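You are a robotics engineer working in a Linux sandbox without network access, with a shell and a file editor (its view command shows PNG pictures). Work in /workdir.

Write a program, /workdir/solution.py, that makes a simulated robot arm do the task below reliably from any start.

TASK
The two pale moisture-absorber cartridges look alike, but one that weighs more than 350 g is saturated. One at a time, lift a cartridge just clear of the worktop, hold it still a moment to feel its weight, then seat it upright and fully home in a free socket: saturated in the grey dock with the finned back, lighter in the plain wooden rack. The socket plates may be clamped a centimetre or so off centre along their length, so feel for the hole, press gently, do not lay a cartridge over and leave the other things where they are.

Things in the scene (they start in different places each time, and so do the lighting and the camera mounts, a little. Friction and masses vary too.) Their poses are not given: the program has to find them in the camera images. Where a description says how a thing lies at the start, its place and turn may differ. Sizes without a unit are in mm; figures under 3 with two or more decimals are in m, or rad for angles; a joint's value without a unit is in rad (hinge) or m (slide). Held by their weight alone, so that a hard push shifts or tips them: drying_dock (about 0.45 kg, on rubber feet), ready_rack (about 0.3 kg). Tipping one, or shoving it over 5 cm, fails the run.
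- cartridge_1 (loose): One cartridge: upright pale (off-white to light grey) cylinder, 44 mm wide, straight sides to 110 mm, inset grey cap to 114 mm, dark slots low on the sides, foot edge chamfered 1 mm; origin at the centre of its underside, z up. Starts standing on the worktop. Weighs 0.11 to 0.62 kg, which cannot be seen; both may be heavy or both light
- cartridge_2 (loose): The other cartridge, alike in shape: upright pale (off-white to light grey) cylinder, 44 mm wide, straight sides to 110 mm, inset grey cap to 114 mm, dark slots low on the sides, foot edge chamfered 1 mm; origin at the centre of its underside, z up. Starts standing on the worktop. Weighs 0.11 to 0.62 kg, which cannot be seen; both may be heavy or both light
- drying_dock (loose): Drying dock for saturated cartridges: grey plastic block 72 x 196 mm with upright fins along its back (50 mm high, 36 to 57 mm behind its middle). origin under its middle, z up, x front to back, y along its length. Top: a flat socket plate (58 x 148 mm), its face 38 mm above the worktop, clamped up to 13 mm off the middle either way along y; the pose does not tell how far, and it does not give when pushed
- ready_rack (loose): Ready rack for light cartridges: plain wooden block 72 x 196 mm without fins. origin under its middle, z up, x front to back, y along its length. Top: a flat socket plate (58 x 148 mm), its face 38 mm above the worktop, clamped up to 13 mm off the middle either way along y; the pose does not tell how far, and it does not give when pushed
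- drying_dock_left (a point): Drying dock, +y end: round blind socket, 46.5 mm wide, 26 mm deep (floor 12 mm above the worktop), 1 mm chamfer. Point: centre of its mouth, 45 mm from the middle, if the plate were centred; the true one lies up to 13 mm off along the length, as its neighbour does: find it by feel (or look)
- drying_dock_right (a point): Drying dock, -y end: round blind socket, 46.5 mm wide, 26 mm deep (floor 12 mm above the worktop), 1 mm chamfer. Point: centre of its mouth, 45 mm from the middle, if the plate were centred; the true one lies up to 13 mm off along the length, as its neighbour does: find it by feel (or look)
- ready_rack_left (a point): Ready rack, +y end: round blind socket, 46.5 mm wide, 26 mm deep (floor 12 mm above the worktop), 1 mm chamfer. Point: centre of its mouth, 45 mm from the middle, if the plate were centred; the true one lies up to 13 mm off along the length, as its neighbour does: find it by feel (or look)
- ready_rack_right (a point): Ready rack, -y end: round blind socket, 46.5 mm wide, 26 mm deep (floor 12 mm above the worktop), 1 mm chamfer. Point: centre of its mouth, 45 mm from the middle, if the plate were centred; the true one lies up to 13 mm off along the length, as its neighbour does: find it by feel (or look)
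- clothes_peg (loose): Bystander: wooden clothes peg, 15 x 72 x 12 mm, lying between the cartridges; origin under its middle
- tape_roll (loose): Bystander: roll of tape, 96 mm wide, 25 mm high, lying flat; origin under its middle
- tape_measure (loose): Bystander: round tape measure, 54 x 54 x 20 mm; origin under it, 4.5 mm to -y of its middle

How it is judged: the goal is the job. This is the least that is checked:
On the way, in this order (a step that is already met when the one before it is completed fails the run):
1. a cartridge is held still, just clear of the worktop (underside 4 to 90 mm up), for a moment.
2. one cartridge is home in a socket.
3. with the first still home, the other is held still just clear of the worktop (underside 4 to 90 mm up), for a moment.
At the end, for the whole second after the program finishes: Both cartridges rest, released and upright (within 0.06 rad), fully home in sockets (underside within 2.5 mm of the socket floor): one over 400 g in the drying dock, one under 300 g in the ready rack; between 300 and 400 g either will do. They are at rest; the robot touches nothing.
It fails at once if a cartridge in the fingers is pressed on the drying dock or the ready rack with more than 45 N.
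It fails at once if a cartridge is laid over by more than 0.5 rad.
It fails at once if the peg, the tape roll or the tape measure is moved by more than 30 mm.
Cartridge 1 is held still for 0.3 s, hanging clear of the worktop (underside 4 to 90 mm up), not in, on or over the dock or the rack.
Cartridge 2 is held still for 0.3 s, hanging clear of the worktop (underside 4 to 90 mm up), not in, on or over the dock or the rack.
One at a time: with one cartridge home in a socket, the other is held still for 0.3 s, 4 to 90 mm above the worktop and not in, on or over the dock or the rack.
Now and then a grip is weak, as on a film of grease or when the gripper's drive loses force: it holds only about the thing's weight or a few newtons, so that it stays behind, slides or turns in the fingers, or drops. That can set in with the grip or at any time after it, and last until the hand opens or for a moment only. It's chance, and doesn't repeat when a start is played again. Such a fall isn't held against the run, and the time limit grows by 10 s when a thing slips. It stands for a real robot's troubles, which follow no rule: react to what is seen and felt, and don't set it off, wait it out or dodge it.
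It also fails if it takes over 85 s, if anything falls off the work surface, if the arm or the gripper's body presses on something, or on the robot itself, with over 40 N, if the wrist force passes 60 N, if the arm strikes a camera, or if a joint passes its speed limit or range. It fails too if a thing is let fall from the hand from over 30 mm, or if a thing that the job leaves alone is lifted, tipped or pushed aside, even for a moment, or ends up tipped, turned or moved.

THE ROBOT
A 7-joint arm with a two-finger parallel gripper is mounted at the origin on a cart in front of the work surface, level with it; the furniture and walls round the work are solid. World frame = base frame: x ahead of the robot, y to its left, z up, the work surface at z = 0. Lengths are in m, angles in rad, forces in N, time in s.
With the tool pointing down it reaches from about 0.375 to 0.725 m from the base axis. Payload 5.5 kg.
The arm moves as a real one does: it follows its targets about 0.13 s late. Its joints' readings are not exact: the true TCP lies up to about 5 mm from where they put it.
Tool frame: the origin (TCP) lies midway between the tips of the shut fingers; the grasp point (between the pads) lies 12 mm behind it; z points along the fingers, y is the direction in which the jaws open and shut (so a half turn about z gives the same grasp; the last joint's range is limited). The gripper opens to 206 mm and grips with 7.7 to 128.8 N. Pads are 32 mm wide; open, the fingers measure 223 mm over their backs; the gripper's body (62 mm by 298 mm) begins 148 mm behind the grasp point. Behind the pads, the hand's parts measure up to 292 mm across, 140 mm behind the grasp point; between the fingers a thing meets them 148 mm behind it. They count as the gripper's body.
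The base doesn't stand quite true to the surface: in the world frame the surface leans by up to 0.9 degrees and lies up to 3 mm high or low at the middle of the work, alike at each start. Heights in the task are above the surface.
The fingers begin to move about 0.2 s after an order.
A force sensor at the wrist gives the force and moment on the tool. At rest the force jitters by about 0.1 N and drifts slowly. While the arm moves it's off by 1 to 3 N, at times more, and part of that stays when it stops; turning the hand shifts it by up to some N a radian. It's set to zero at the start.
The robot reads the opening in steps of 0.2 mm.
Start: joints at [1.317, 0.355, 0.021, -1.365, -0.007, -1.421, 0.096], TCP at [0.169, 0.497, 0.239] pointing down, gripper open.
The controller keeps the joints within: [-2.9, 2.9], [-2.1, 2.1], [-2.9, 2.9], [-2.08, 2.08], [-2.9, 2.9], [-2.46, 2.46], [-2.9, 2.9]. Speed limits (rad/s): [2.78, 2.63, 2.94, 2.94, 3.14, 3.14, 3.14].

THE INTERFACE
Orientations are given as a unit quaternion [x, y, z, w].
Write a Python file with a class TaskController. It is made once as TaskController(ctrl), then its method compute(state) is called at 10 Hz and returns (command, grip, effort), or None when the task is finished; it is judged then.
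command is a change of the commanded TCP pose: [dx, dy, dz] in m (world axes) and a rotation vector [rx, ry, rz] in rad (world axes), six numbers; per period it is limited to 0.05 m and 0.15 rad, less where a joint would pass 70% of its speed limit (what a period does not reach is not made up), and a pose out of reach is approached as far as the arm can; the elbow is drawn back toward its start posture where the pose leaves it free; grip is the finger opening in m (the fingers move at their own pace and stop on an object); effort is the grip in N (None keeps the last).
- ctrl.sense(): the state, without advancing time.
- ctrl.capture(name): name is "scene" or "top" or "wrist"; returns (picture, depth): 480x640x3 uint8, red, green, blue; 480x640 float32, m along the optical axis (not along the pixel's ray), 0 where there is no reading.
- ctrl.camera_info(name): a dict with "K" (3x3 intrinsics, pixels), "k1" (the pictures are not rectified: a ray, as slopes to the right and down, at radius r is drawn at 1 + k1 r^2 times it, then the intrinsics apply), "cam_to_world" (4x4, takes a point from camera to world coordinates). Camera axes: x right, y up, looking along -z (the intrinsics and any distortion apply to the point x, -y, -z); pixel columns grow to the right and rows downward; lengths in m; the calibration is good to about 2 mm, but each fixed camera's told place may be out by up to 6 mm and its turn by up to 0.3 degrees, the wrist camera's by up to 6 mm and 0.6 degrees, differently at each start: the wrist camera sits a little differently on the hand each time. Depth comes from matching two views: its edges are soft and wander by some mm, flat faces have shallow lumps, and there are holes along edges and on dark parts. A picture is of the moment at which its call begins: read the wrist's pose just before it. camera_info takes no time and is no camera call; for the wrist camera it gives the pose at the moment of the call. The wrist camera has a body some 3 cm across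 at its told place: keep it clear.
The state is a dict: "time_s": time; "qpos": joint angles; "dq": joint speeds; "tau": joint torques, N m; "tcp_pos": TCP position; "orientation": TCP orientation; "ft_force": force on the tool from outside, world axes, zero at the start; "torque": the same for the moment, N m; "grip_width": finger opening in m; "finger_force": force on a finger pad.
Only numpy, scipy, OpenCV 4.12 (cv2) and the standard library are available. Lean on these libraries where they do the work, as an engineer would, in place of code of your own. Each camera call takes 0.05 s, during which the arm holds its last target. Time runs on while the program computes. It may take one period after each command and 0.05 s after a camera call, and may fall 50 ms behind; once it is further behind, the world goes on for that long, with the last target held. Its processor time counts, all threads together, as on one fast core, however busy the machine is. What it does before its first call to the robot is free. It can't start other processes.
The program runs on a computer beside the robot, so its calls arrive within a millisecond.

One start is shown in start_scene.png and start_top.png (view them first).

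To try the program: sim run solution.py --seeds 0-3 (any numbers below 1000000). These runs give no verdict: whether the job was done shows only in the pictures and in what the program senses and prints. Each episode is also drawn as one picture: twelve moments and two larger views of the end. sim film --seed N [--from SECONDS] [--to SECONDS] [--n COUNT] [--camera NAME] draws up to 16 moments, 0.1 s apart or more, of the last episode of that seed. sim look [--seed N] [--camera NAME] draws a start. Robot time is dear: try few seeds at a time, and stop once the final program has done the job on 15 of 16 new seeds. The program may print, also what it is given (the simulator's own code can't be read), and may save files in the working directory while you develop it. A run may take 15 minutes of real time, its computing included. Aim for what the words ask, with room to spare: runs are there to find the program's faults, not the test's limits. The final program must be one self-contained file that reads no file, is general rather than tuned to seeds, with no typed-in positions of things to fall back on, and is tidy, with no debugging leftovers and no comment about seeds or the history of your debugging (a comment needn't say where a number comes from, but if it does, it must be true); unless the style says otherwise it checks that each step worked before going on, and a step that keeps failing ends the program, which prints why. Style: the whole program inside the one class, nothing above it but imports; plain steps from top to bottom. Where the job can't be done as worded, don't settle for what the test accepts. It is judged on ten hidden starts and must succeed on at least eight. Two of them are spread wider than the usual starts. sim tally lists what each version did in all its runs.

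View /workdir/start_scene.png

View /workdir/start_top.png

```bash
cd /workdir; ls -la; sim --help; sim run --help; sim look --help; sim film --help; nproc; python3 -c "import cv2,scipy,numpy;print(cv2.__version__,scipy.__version__,numpy.__version__)"; python3 -c "import matplotlib"
```

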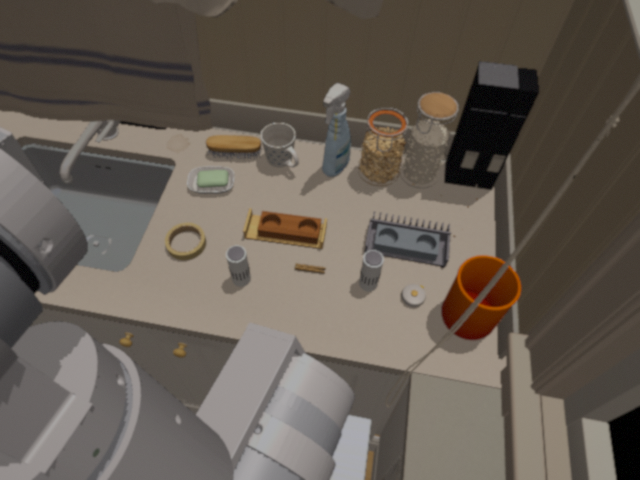

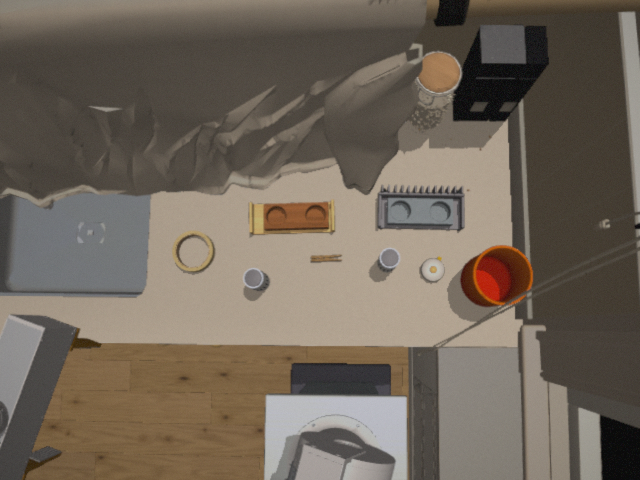

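```text
total 808
drwxr-xr-x  3 agent agent   4096 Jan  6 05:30 .
drwxr-xr-x 23 root  root    4096 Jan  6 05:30 ..
drwxr-xr-x  2 agent agent   4096 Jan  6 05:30 pics
-rw-r--r--  1 agent agent 361774 Jan  1  1970 start_scene.png
-rw-r--r--  1 agent agent 446945 Jan  1  1970 start_top.png
usage: sim [-h] {run,look,film,tally} ...

positional arguments:
  {run,look,film,tally}

options:
  -h, --help            show this help message and exit
usage: sim run [-h] [--seeds SEEDS] [--film] program

positional arguments:
  program

options:
  -h, --help     show this help message and exit
  --seeds SEEDS
  --film
usage: sim look [-h] [--seed SEED] [--camera CAMERA]

options:
  -h, --help       show this help message and exit
  --seed SEED
  --camera CAMERA
usage: sim film [-h] [--seed SEED] [--from START] [--to STOP] [--n N]
                [--camera CAMERA]

options:
  -h, --help       show this help message and exit
  --seed SEED
  --from START
  --to STOP
  --n N
  --camera CAMERA
4
4.12.0 1.16.1 2.3.5
Traceback (most recent call last):
  File "<string>", line 1, in <module>
    import matplotlib
ModuleNotFoundError: No module named 'matplotlib'
```

```bash
cd /workdir; for s in 1 2 3 4 5 6; do sim look --seed $s --camera top; done; sim look --seed 1 --camera wrist; sim look --seed 1; ls pics
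```

```text
picture: /workdir/pics/look_1.png
picture: /workdir/pics/look_2.png
picture: /workdir/pics/look_3.png
picture: /workdir/pics/look_4.png
picture: /workdir/pics/look_5.png
picture: /workdir/pics/look_6.png
picture: /workdir/pics/look_7.png
picture: /workdir/pics/look_8.png
look_1.png
look_2.png
look_3.png
look_4.png
look_5.png
look_6.png
look_7.png
look_8.png
```

```bash
cd /workdir; python3 -c "
import cv2,numpy as np
im=[cv2.imread(f'pics/look_{i}.png') for i in range(1,9)]
print([i.shape for i in im])
im=[cv2.resize(i,(640,480)) for i in im]
cv2.imwrite('m.png',np.vstack([np.hstack(im[0:3]),np.hstack(im[3:6]),np.hstack(im[6:8]+[im[0]*0])]))"
```

View /workdir/m.png

```text
[(480, 640, 3), (480, 640, 3), (480, 640, 3), (480, 640, 3), (480, 640, 3), (480, 640, 3), (480, 640, 3), (480, 640, 3)]
```

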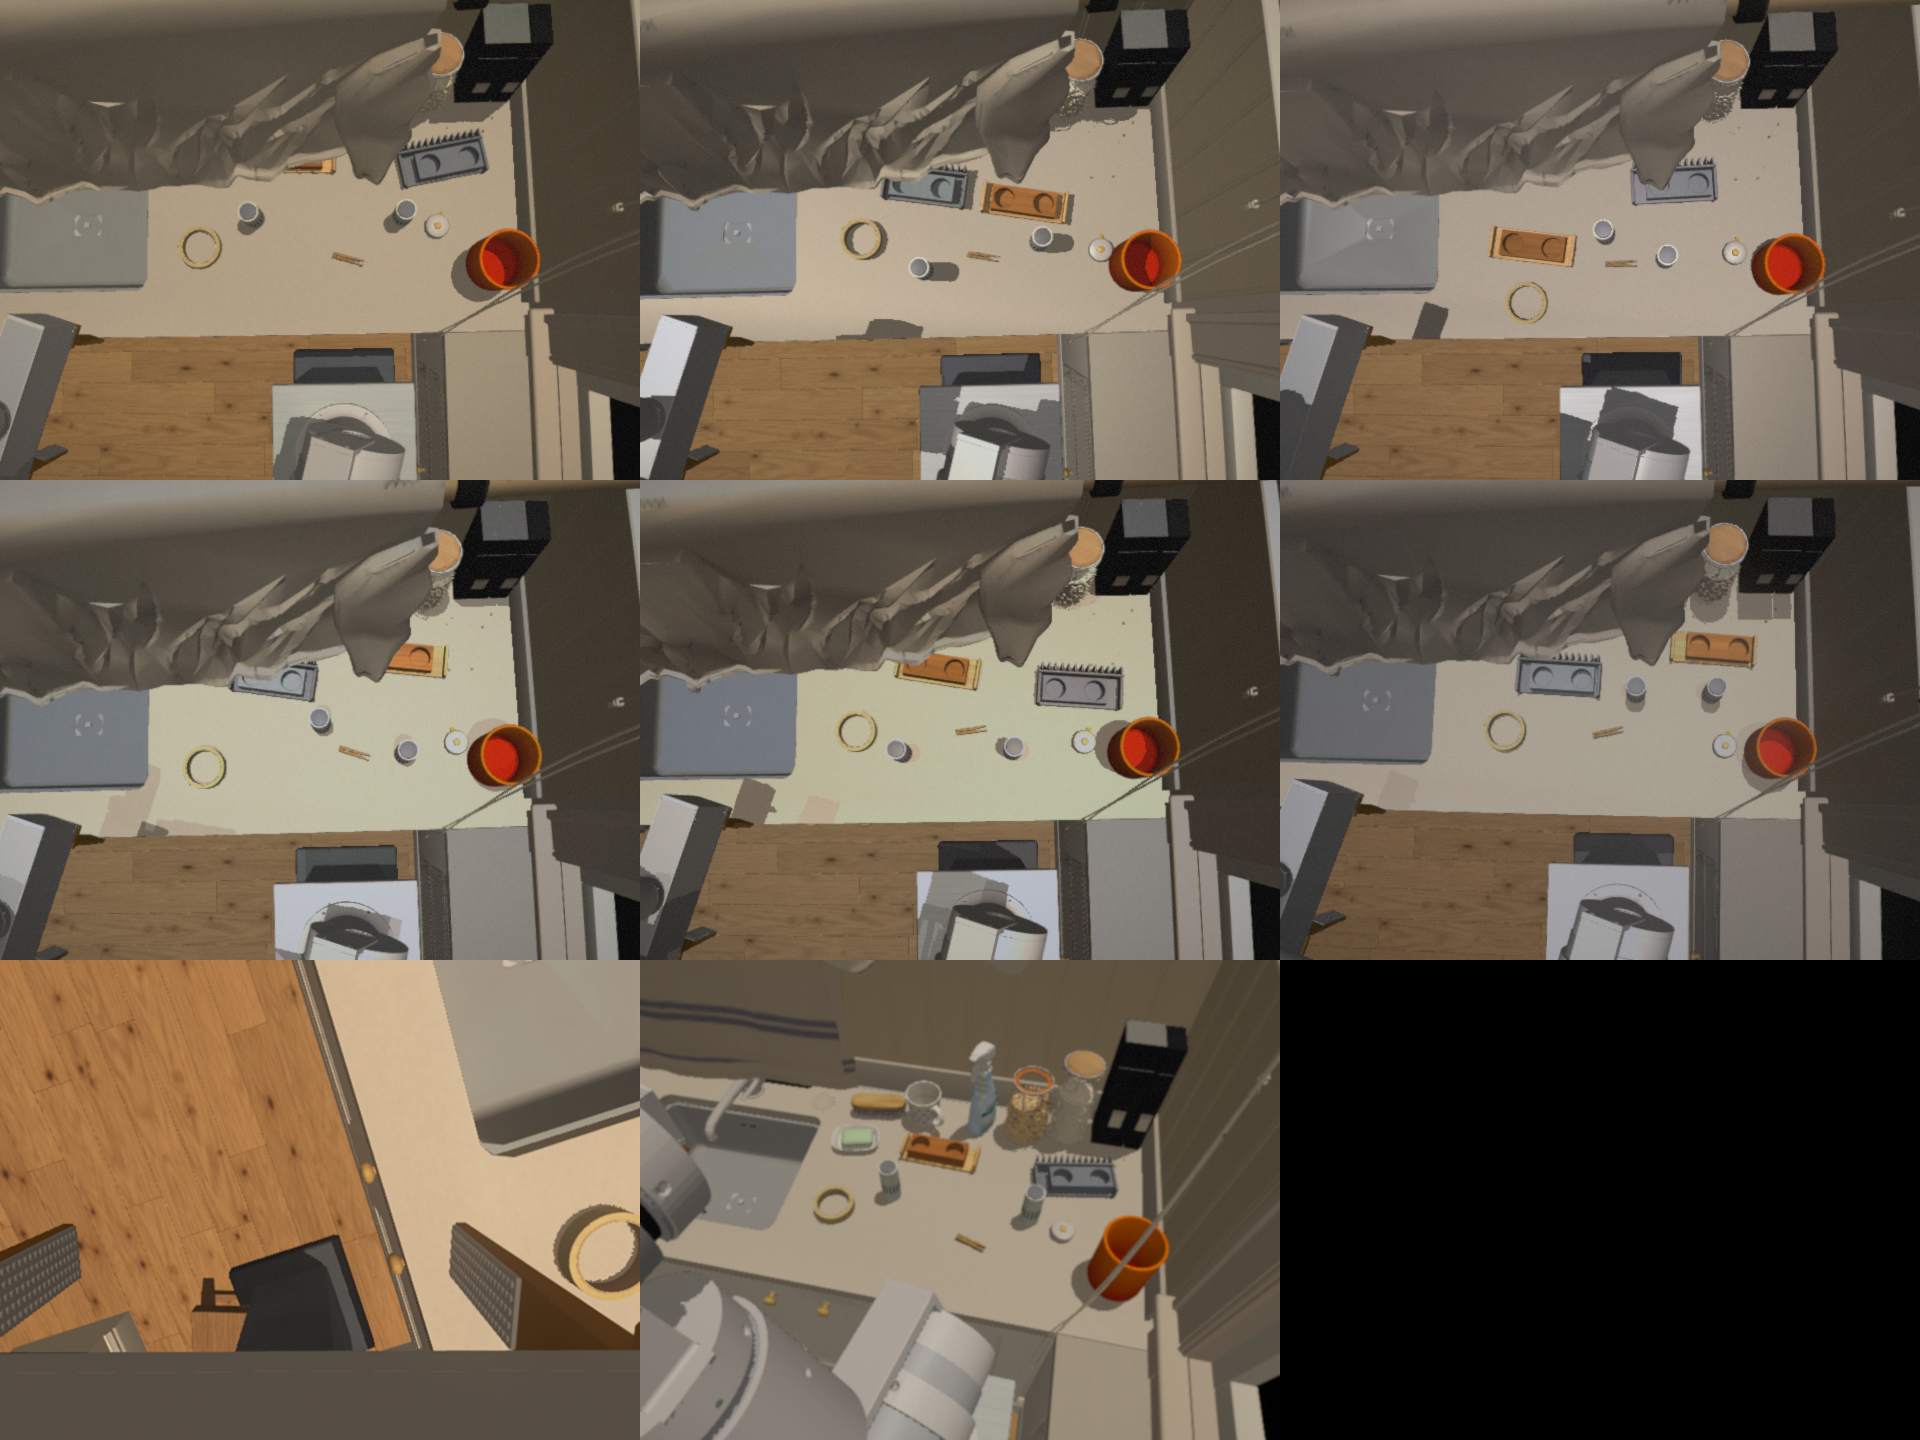

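```bash
cd /workdir; mkdir -p d; cat > probe.py <<'E'
import numpy as np, pickle, time
class TaskController:
    def __init__(s,c): s.c=c
    def compute(s,st):
        o={'st':st}
        for n in ('scene','top','wrist'):
            i=s.c.camera_info(n); p,d=s.c.capture(n); o[n]=(p,d,i)
        pickle.dump(o,open('d/p_%d.pkl'%int(time.time()*10),'wb'))
        np.set_printoptions(precision=4,suppress=True)
        print(st)
        for n in ('scene','top','wrist'): print(n,o[n][2])
        return None
E
sim run probe.py --seeds 1-3; ls d
```

```text
seed 1: ran (1.45 s)
  peaks (forces smoothed over 0.04 s; joint_speed as a share of its limit): {'wrist_N': 0.08, 'joint_speed': 0.0}
  printed:
    {'time_s': 0.0, 'qpos': array([ 1.3175,  0.3552,  0.0213, -1.3659, -0.0073, -1.4215,  0.0955]), 'dq': array([-0.0031, -0.0002,  0.0038,  0.0024,  0.0022,  0.0037,  0.0013]), 'tau': array([  0.2921, -64.4811,  -3.5108,  37.7366,  -2.1108,  -0.0665,
             0.0189]), 'tcp_pos': array([0.1688, 0.4967, 0.2381]), 'orientation': array([ 0.813 ,  0.5823, -0.0004,  0.0003]), 'ft_force': array([0., 0., 0.]), 'torque': array([ 0.0051, -0.0117,  0.0035]), 'finger_force': 0.0, 'grip_width': 0.20566}
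    scene {'K': array([[492.9952,   0.    , 309.5998],
           [  0.    , 492.9952, 236.4835],
           [  0.    ,   0.    ,   1.    ]]), 'k1': 0.0035242327484749565, 'cam_to_world': array([[ 0.2016,  0.8056, -0.5571, -0.1206],
           [-0.9794,  0.1587, -0.1248, -0.0956],
           [-0.0121,  0.5708,  0.821 ,  0.9896],
           [ 0.    ,  0.    ,  0.    ,  1.    ]])}
    top {'K': array([[599.3962,   0.    , 327.8133],
           [  0.    , 599.3962, 235.6818],
           [  0.    ,   0.    ,   1.    ]]), 'k1': -0.06527425005264423, 'cam_to_world': array([[-0.0191,  0.9925, -0.1206,  0.3136],
           [-0.999 , -0.0239, -0.0384, -0.0191],
           [-0.041 ,  0.1198,  0.992 ,  1.3597],
           [ 0.    ,  0.    ,  0.    ,  1.    ]])}
    wrist {'K': array([[476.7865,   0.    , 312.3763],
           [  0.    , 476.7865, 244.1421],
           [  0.    ,   0.    ,   1.    ]]), 'k1': 0.01047097629213008, 'cam_to_world': array([[ 0.9466,  0.3153,  0.0672,  0.2154],
           [-0.3224,  0.9262,  0.1957,  0.5632],
           [-0.0005, -0.2069,  0.9784,  0.4961],
           [ 0.    ,  0.    ,  0.    ,  1.    ]])}
seed 2: ran (1.45 s)
  peaks (forces smoothed over 0.04 s; joint_speed as a share of its limit): {'wrist_N': 0.08, 'joint_speed': 0.0}
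  printed:
    {'time_s': 0.0, 'qpos': array([ 1.3175,  0.3552,  0.0213, -1.3659, -0.0073, -1.4215,  0.0955]), 'dq': array([ 0.0022,  0.0012,  0.0021, -0.0034,  0.0018,  0.0018,  0.0002]), 'tau': array([  0.2889, -64.5004,  -3.5423,  37.7113,  -2.1237,  -0.0732,
            -0.0035]), 'tcp_pos': array([0.1688, 0.4967, 0.2381]), 'orientation': array([ 0.813 ,  0.5823, -0.0004,  0.0003]), 'ft_force': array([0., 0., 0.]), 'torque': array([ 0.0013,  0.0067, -0.0037]), 'finger_force': 0.0, 'grip_width': 0.20566}
    scene {'K': array([[492.9952,   0.    , 309.5998],
           [  0.    , 492.9952, 236.4835],
           [  0.    ,   0.    ,   1.    ]]), 'k1': 0.0035242327484749565, 'cam_to_world': array([[ 0.1969,  0.812 , -0.5495, -0.1414],
           [-0.9804,  0.158 , -0.1179, -0.1144],
           [-0.0089,  0.5619,  0.8271,  0.9953],
           [ 0.    ,  0.    ,  0.    ,  1.    ]])}
    top {'K': array([[599.3962,   0.    , 327.8133],
           [  0.    , 599.3962, 235.6818],
           [  0.    ,   0.    ,   1.    ]]), 'k1': -0.06527425005264423, 'cam_to_world': array([[-0.0289,  0.9896, -0.141 ,  0.2997],
           [-0.9983, -0.0359, -0.047 , -0.0269],
           [-0.0515,  0.1394,  0.9889,  1.3884],
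           [ 0.    ,  0.    ,  0.    ,  1.    ]])}
    wrist {'K': array([[476.7865,   0.    , 312.3763],
           [  0.    , 476.7865, 244.1421],
           [  0.    ,   0.    ,   1.    ]]), 'k1': 0.01047097629213008, 'cam_to_world': array([[ 0.9466,  0.3153,  0.0672,  0.2154],
           [-0.3224,  0.9262,  0.1957,  0.5632],
           [-0.0005, -0.2069,  0.9784,  0.4961],
           [ 0.    ,  0.    ,  0.    ,  1.    ]])}
seed 3: ran (1.45 s)
  peaks (forces smoothed over 0.04 s; joint_speed as a share of its limit): {'wrist_N': 0.08, 'joint_speed': 0.0}
  printed:
    {'time_s': 0.0, 'qpos': array([ 1.3175,  0.3552,  0.0213, -1.3659, -0.0073, -1.4215,  0.0955]), 'dq': array([ 0.0004,  0.0019, -0.0008, -0.0025,  0.    , -0.0013, -0.0002]), 'tau': array([  0.3102, -64.4914,  -3.5313,  37.6921,  -2.1243,  -0.0609,
             0.0233]), 'tcp_pos': array([0.1688, 0.4967, 0.2381]), 'orientation': array([ 0.813 ,  0.5823, -0.0004,  0.0002]), 'ft_force': array([0., 0., 0.]), 'torque': array([-0.0034, -0.0047, -0.0072]), 'finger_force': 0.0, 'grip_width': 0.20566}
    scene {'K': array([[492.9952,   0.    , 309.5998],
           [  0.    , 492.9952, 236.4835],
           [  0.    ,   0.    ,   1.    ]]), 'k1': 0.0035242327484749565, 'cam_to_world': array([[ 0.2435,  0.7997, -0.5488, -0.1319],
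           [-0.9699,  0.2058, -0.1304, -0.1027],
           [ 0.0087,  0.564 ,  0.8257,  0.9997],
           [ 0.    ,  0.    ,  0.    ,  1.    ]])}
    top {'K': array([[599.3962,   0.    , 327.8133],
           [  0.    , 599.3962, 235.6818],
           [  0.    ,   0.    ,   1.    ]]), 'k1': -0.06527425005264423, 'cam_to_world': array([[-0.0123,  0.9917, -0.1278,  0.315 ],
           [-0.9987, -0.0185, -0.0473, -0.0273],
           [-0.0492,  0.1271,  0.9907,  1.3834],
           [ 0.    ,  0.    ,  0.    ,  1.    ]])}
    wrist {'K': array([[476.7865,   0.    , 312.3763],
           [  0.    , 476.7865, 244.1421],
           [  0.    ,   0.    ,   1.    ]]), 'k1': 0.01047097629213008, 'cam_to_world': array([[ 0.9466,  0.3153,  0.0672,  0.2154],
           [-0.3224,  0.9262,  0.1957,  0.5632],
           [-0.0005, -0.2069,  0.9784,  0.4961],
           [ 0.    ,  0.    ,  0.    ,  1.    ]])}
3 run
p_17992134834.pkl
p_17992134835.pkl
p_17992134836.pkl
```

```bash
cd /workdir; cat > u.py <<'E'
import numpy as np, cv2, pickle, glob
np.set_printoptions(precision=4,suppress=True,linewidth=150)
def cloud(d,i):
    v,u=np.mgrid[:480,:640]
    px=np.stack([u,v],-1).reshape(-1,1,2).astype(np.float32)
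    r=cv2.undistortPoints(px,i['K'],np.array([i['k1'],0,0,0])).reshape(480,640,2)
    P=np.stack([r[...,0]*d,-r[...,1]*d,-d],-1)
    T=i['cam_to_world']; return P@T[:3,:3].T+T[:3,3]
def hm(P,ok,p,res=0.002,x=(0.15,0.95),y=(-0.5,0.5),zmax=.6,zs=0.2):
    ok=ok&(P[...,2]<zmax)
    Q=P[ok];C=p[ok];o=np.argsort(Q[:,2]);Q=Q[o];C=C[o]
    r=((x[1]-Q[:,0])/res).astype(int);c=((y[1]-Q[:,1])/res).astype(int)
    H,W=int((x[1]-x[0])/res),int((y[1]-y[0])/res)
    k=(r>=0)&(r<H)&(c>=0)&(c<W)
    im=np.zeros((H,W,3),np.uint8);z=np.full((H,W),np.nan)
    im[r[k],c[k]]=C[k][:,::-1];z[r[k],c[k]]=Q[k,2]
    zc=cv2.applyColorMap(np.clip((np.nan_to_num(z)+.01)/zs*255,0,255).astype(np.uint8),cv2.COLORMAP_TURBO);zc[np.isnan(z)]=0
    return im,zc,z
E
python3 -c "
from u import *
rows=[]
for f in sorted(glob.glob('d/p_*'))[:2]:
    o=pickle.load(open(f,'rb'));r=[]
    for n in ('scene','top'):
        p,d,i=o[n];P=cloud(d,i);a,b,z=hm(P,d>0,p);r+=[a,b]
    rows.append(np.hstack(r))
cv2.imwrite('m.png',np.vstack(rows))
p,d,i=o['scene'];P=cloud(d,i)
zc=cv2.applyColorMap(np.clip((P[...,2]+.01)/.15*255,0,255).astype(np.uint8),cv2.COLORMAP_TURBO);zc[d==0]=0
cv2.imwrite('m2.png',cv2.resize(np.vstack([p[50:350,:,::-1],zc[50:350]]),None,fx=2,fy=2,interpolation=0))
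from scipy.spatial.transform import Rotation as R
st=o['st'];Rt=R.from_quat(st['orientation']).as_matrix();T=o['wrist'][2]['cam_to_world']
print(Rt,Rt.T@T[:3,:3],Rt.T@(T[:3,3]-st['tcp_pos']))
for n in ('scene','top'):
    p,d,i=o[n];P=cloud(d,i)[d>0]
    Q=P[(P[:,0]>.2)&(P[:,0]<1.1)&(abs(P[:,1])<.7)&(P[:,2]>.25)]
    for z0 in np.arange(.25,1.3,.1):
        q=Q[(Q[:,2]>z0)&(Q[:,2]<z0+.1)&(Q[:,1]>-.33)&(Q[:,1]<.4)]
        if len(q): print(n,round(z0,2),len(q),np.percentile(q[:,0],[.5,5,50]))
"
```

View /workdir/m.png

View /workdir/m2.png

```text
[[ 0.3219  0.9468 -0.0003]
 [ 0.9468 -0.3219 -0.0009]
 [-0.0009 -0.0001 -1.    ]] [[-0.0004  0.9786  0.206 ]
 [ 1.      0.0003  0.0006]
 [ 0.0005  0.206  -0.9786]] [ 0.0777  0.0226 -0.2581]
scene 0.25 14444 [0.6668 0.6735 0.8773]
scene 0.35 8707 [0.6638 0.667  0.8775]
scene 0.45 647 [0.2581 0.6629 0.667 ]
scene 0.55 74 [0.4978 0.5046 0.5841]
top 0.25 2438 [0.561  0.793  0.8307]
top 0.35 78 [0.5197 0.5256 0.5654]
top 0.45 90 [0.4962 0.5031 0.528 ]
top 0.55 964 [0.4624 0.4759 0.4851]
top 0.65 12447 [0.4596 0.4701 0.4901]
top 0.75 15962 [0.4714 0.4768 0.5013]
top 0.85 27757 [0.4871 0.4961 0.5122]
top 0.95 19061 [0.5071 0.5095 0.5234]
```

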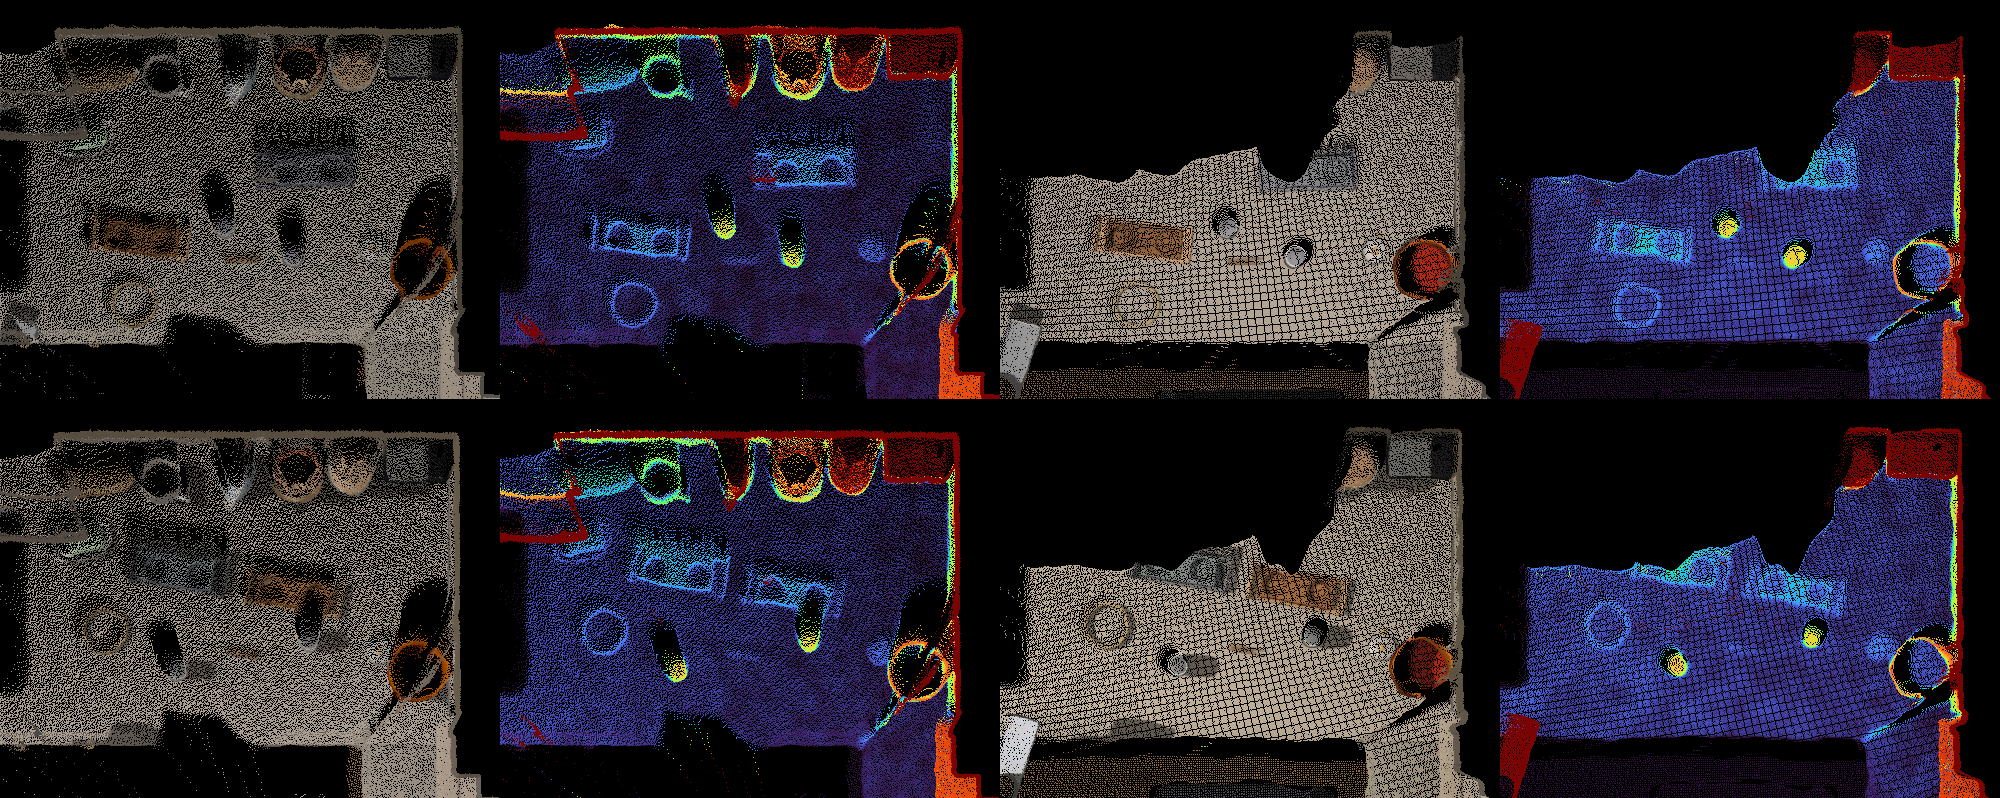

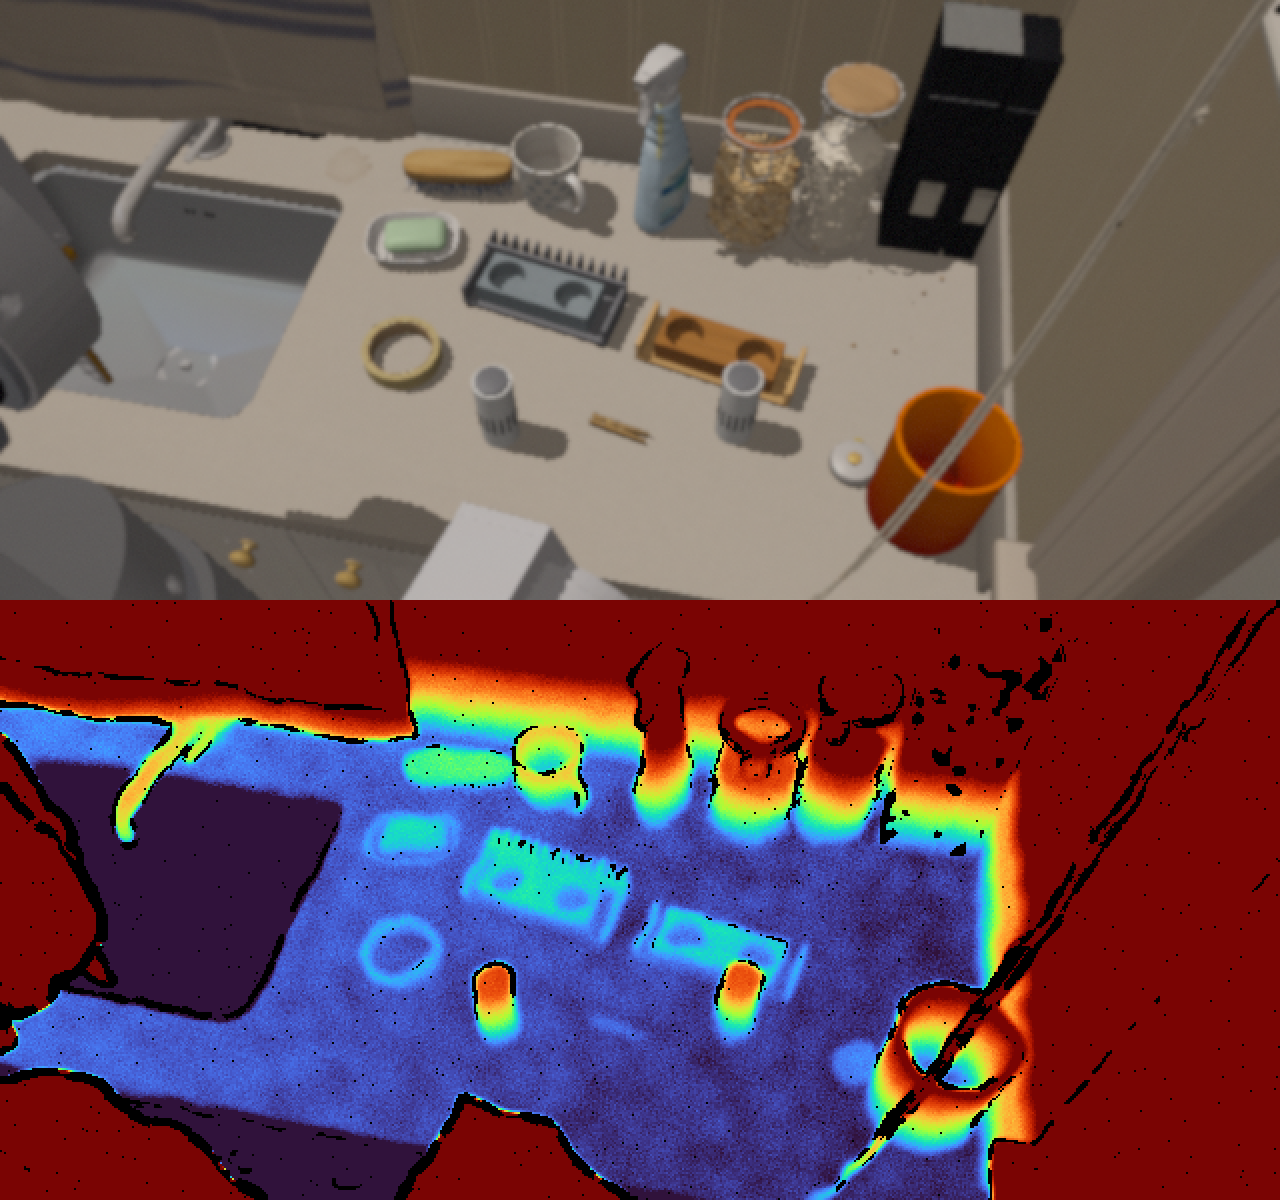

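```bash
cd /workdir; cat > probe.py <<'E'
import numpy as np, pickle, time
from scipy.spatial.transform import Rotation as R
class TaskController:
    def __init__(s,c):
        s.c=c; s.g=s.run(); s.log=[]; s.shots=[]; s.grip=0.09; s.eff=30
    def compute(s,st):
        s.st=st
        try: d=next(s.g)
        except StopIteration:
            pickle.dump((s.log,s.shots),open('d/m1.pkl','wb')); return None
        s.log.append((st,s.p.copy()))
        return d,s.grip,s.eff
    def move(s,p,yaw=0,v=.25,w=6):
        Rg=R.from_euler('z',yaw)*R.from_rotvec([np.pi,0,0]); p=np.array(p,float)
        dp=p-s.p; dr=(Rg*s.R.inv()).as_rotvec()
        n=int(max(np.linalg.norm(dp)/v,np.linalg.norm(dr)/.8)*15)+3
        u=np.linspace(0,1,n+1);u=np.diff(3*u*u-2*u**3)
        for k in u:
            s.p=s.p+dp*k; yield np.r_[dp*k,dr*k]
        s.R=Rg
        yield from s.wait(w)
    def wait(s,n):
        for _ in range(n): yield np.zeros(6)
    def shot(s,n='wrist'):
        st=s.c.sense();i=s.c.camera_info(n);p,d=s.c.capture(n);s.shots.append((p,d,i,st))
    def run(s):
        s.p=s.st['tcp_pos'].copy();s.R=R.from_quat(s.st['orientation'])
        s.shot('scene');s.shot('top')
        yield from s.move([.44,.13,.2]);s.shot()
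        yield from s.move([.48,.11,.14]);s.shot()
        yield from s.move([.48,.11,.08]);s.shot()
        yield from s.move([.48,.11,.16])
        yield from s.move([.58,-.11,.16],v=.12);s.shot();s.shot('scene')
        yield from s.move([.58,-.11,.08]);s.shot()
        yield from s.move([.58,-.11,.16])
        yield from s.move([.44,-.085,.16]);s.shot()
        yield from s.move([.44,-.085,.175],w=10)
        yield from s.move([.44,-.085,.16],w=10)
        yield from s.move([.44,-.085,.175],v=.02,w=10)
        yield from s.move([.44,-.085,.16],v=.02,w=10)
E
python3 -c "
from u import *
for f in sorted(glob.glob('d/p_*')):
    o=pickle.load(open(f,'rb'));print(f,o['scene'][2]['cam_to_world'][:3,3])
"
```

```text
d/p_17992134834.pkl [-0.1319 -0.1027  0.9997]
d/p_17992134835.pkl [-0.1414 -0.1144  0.9953]
d/p_17992134836.pkl [-0.1206 -0.0956  0.9896]
```

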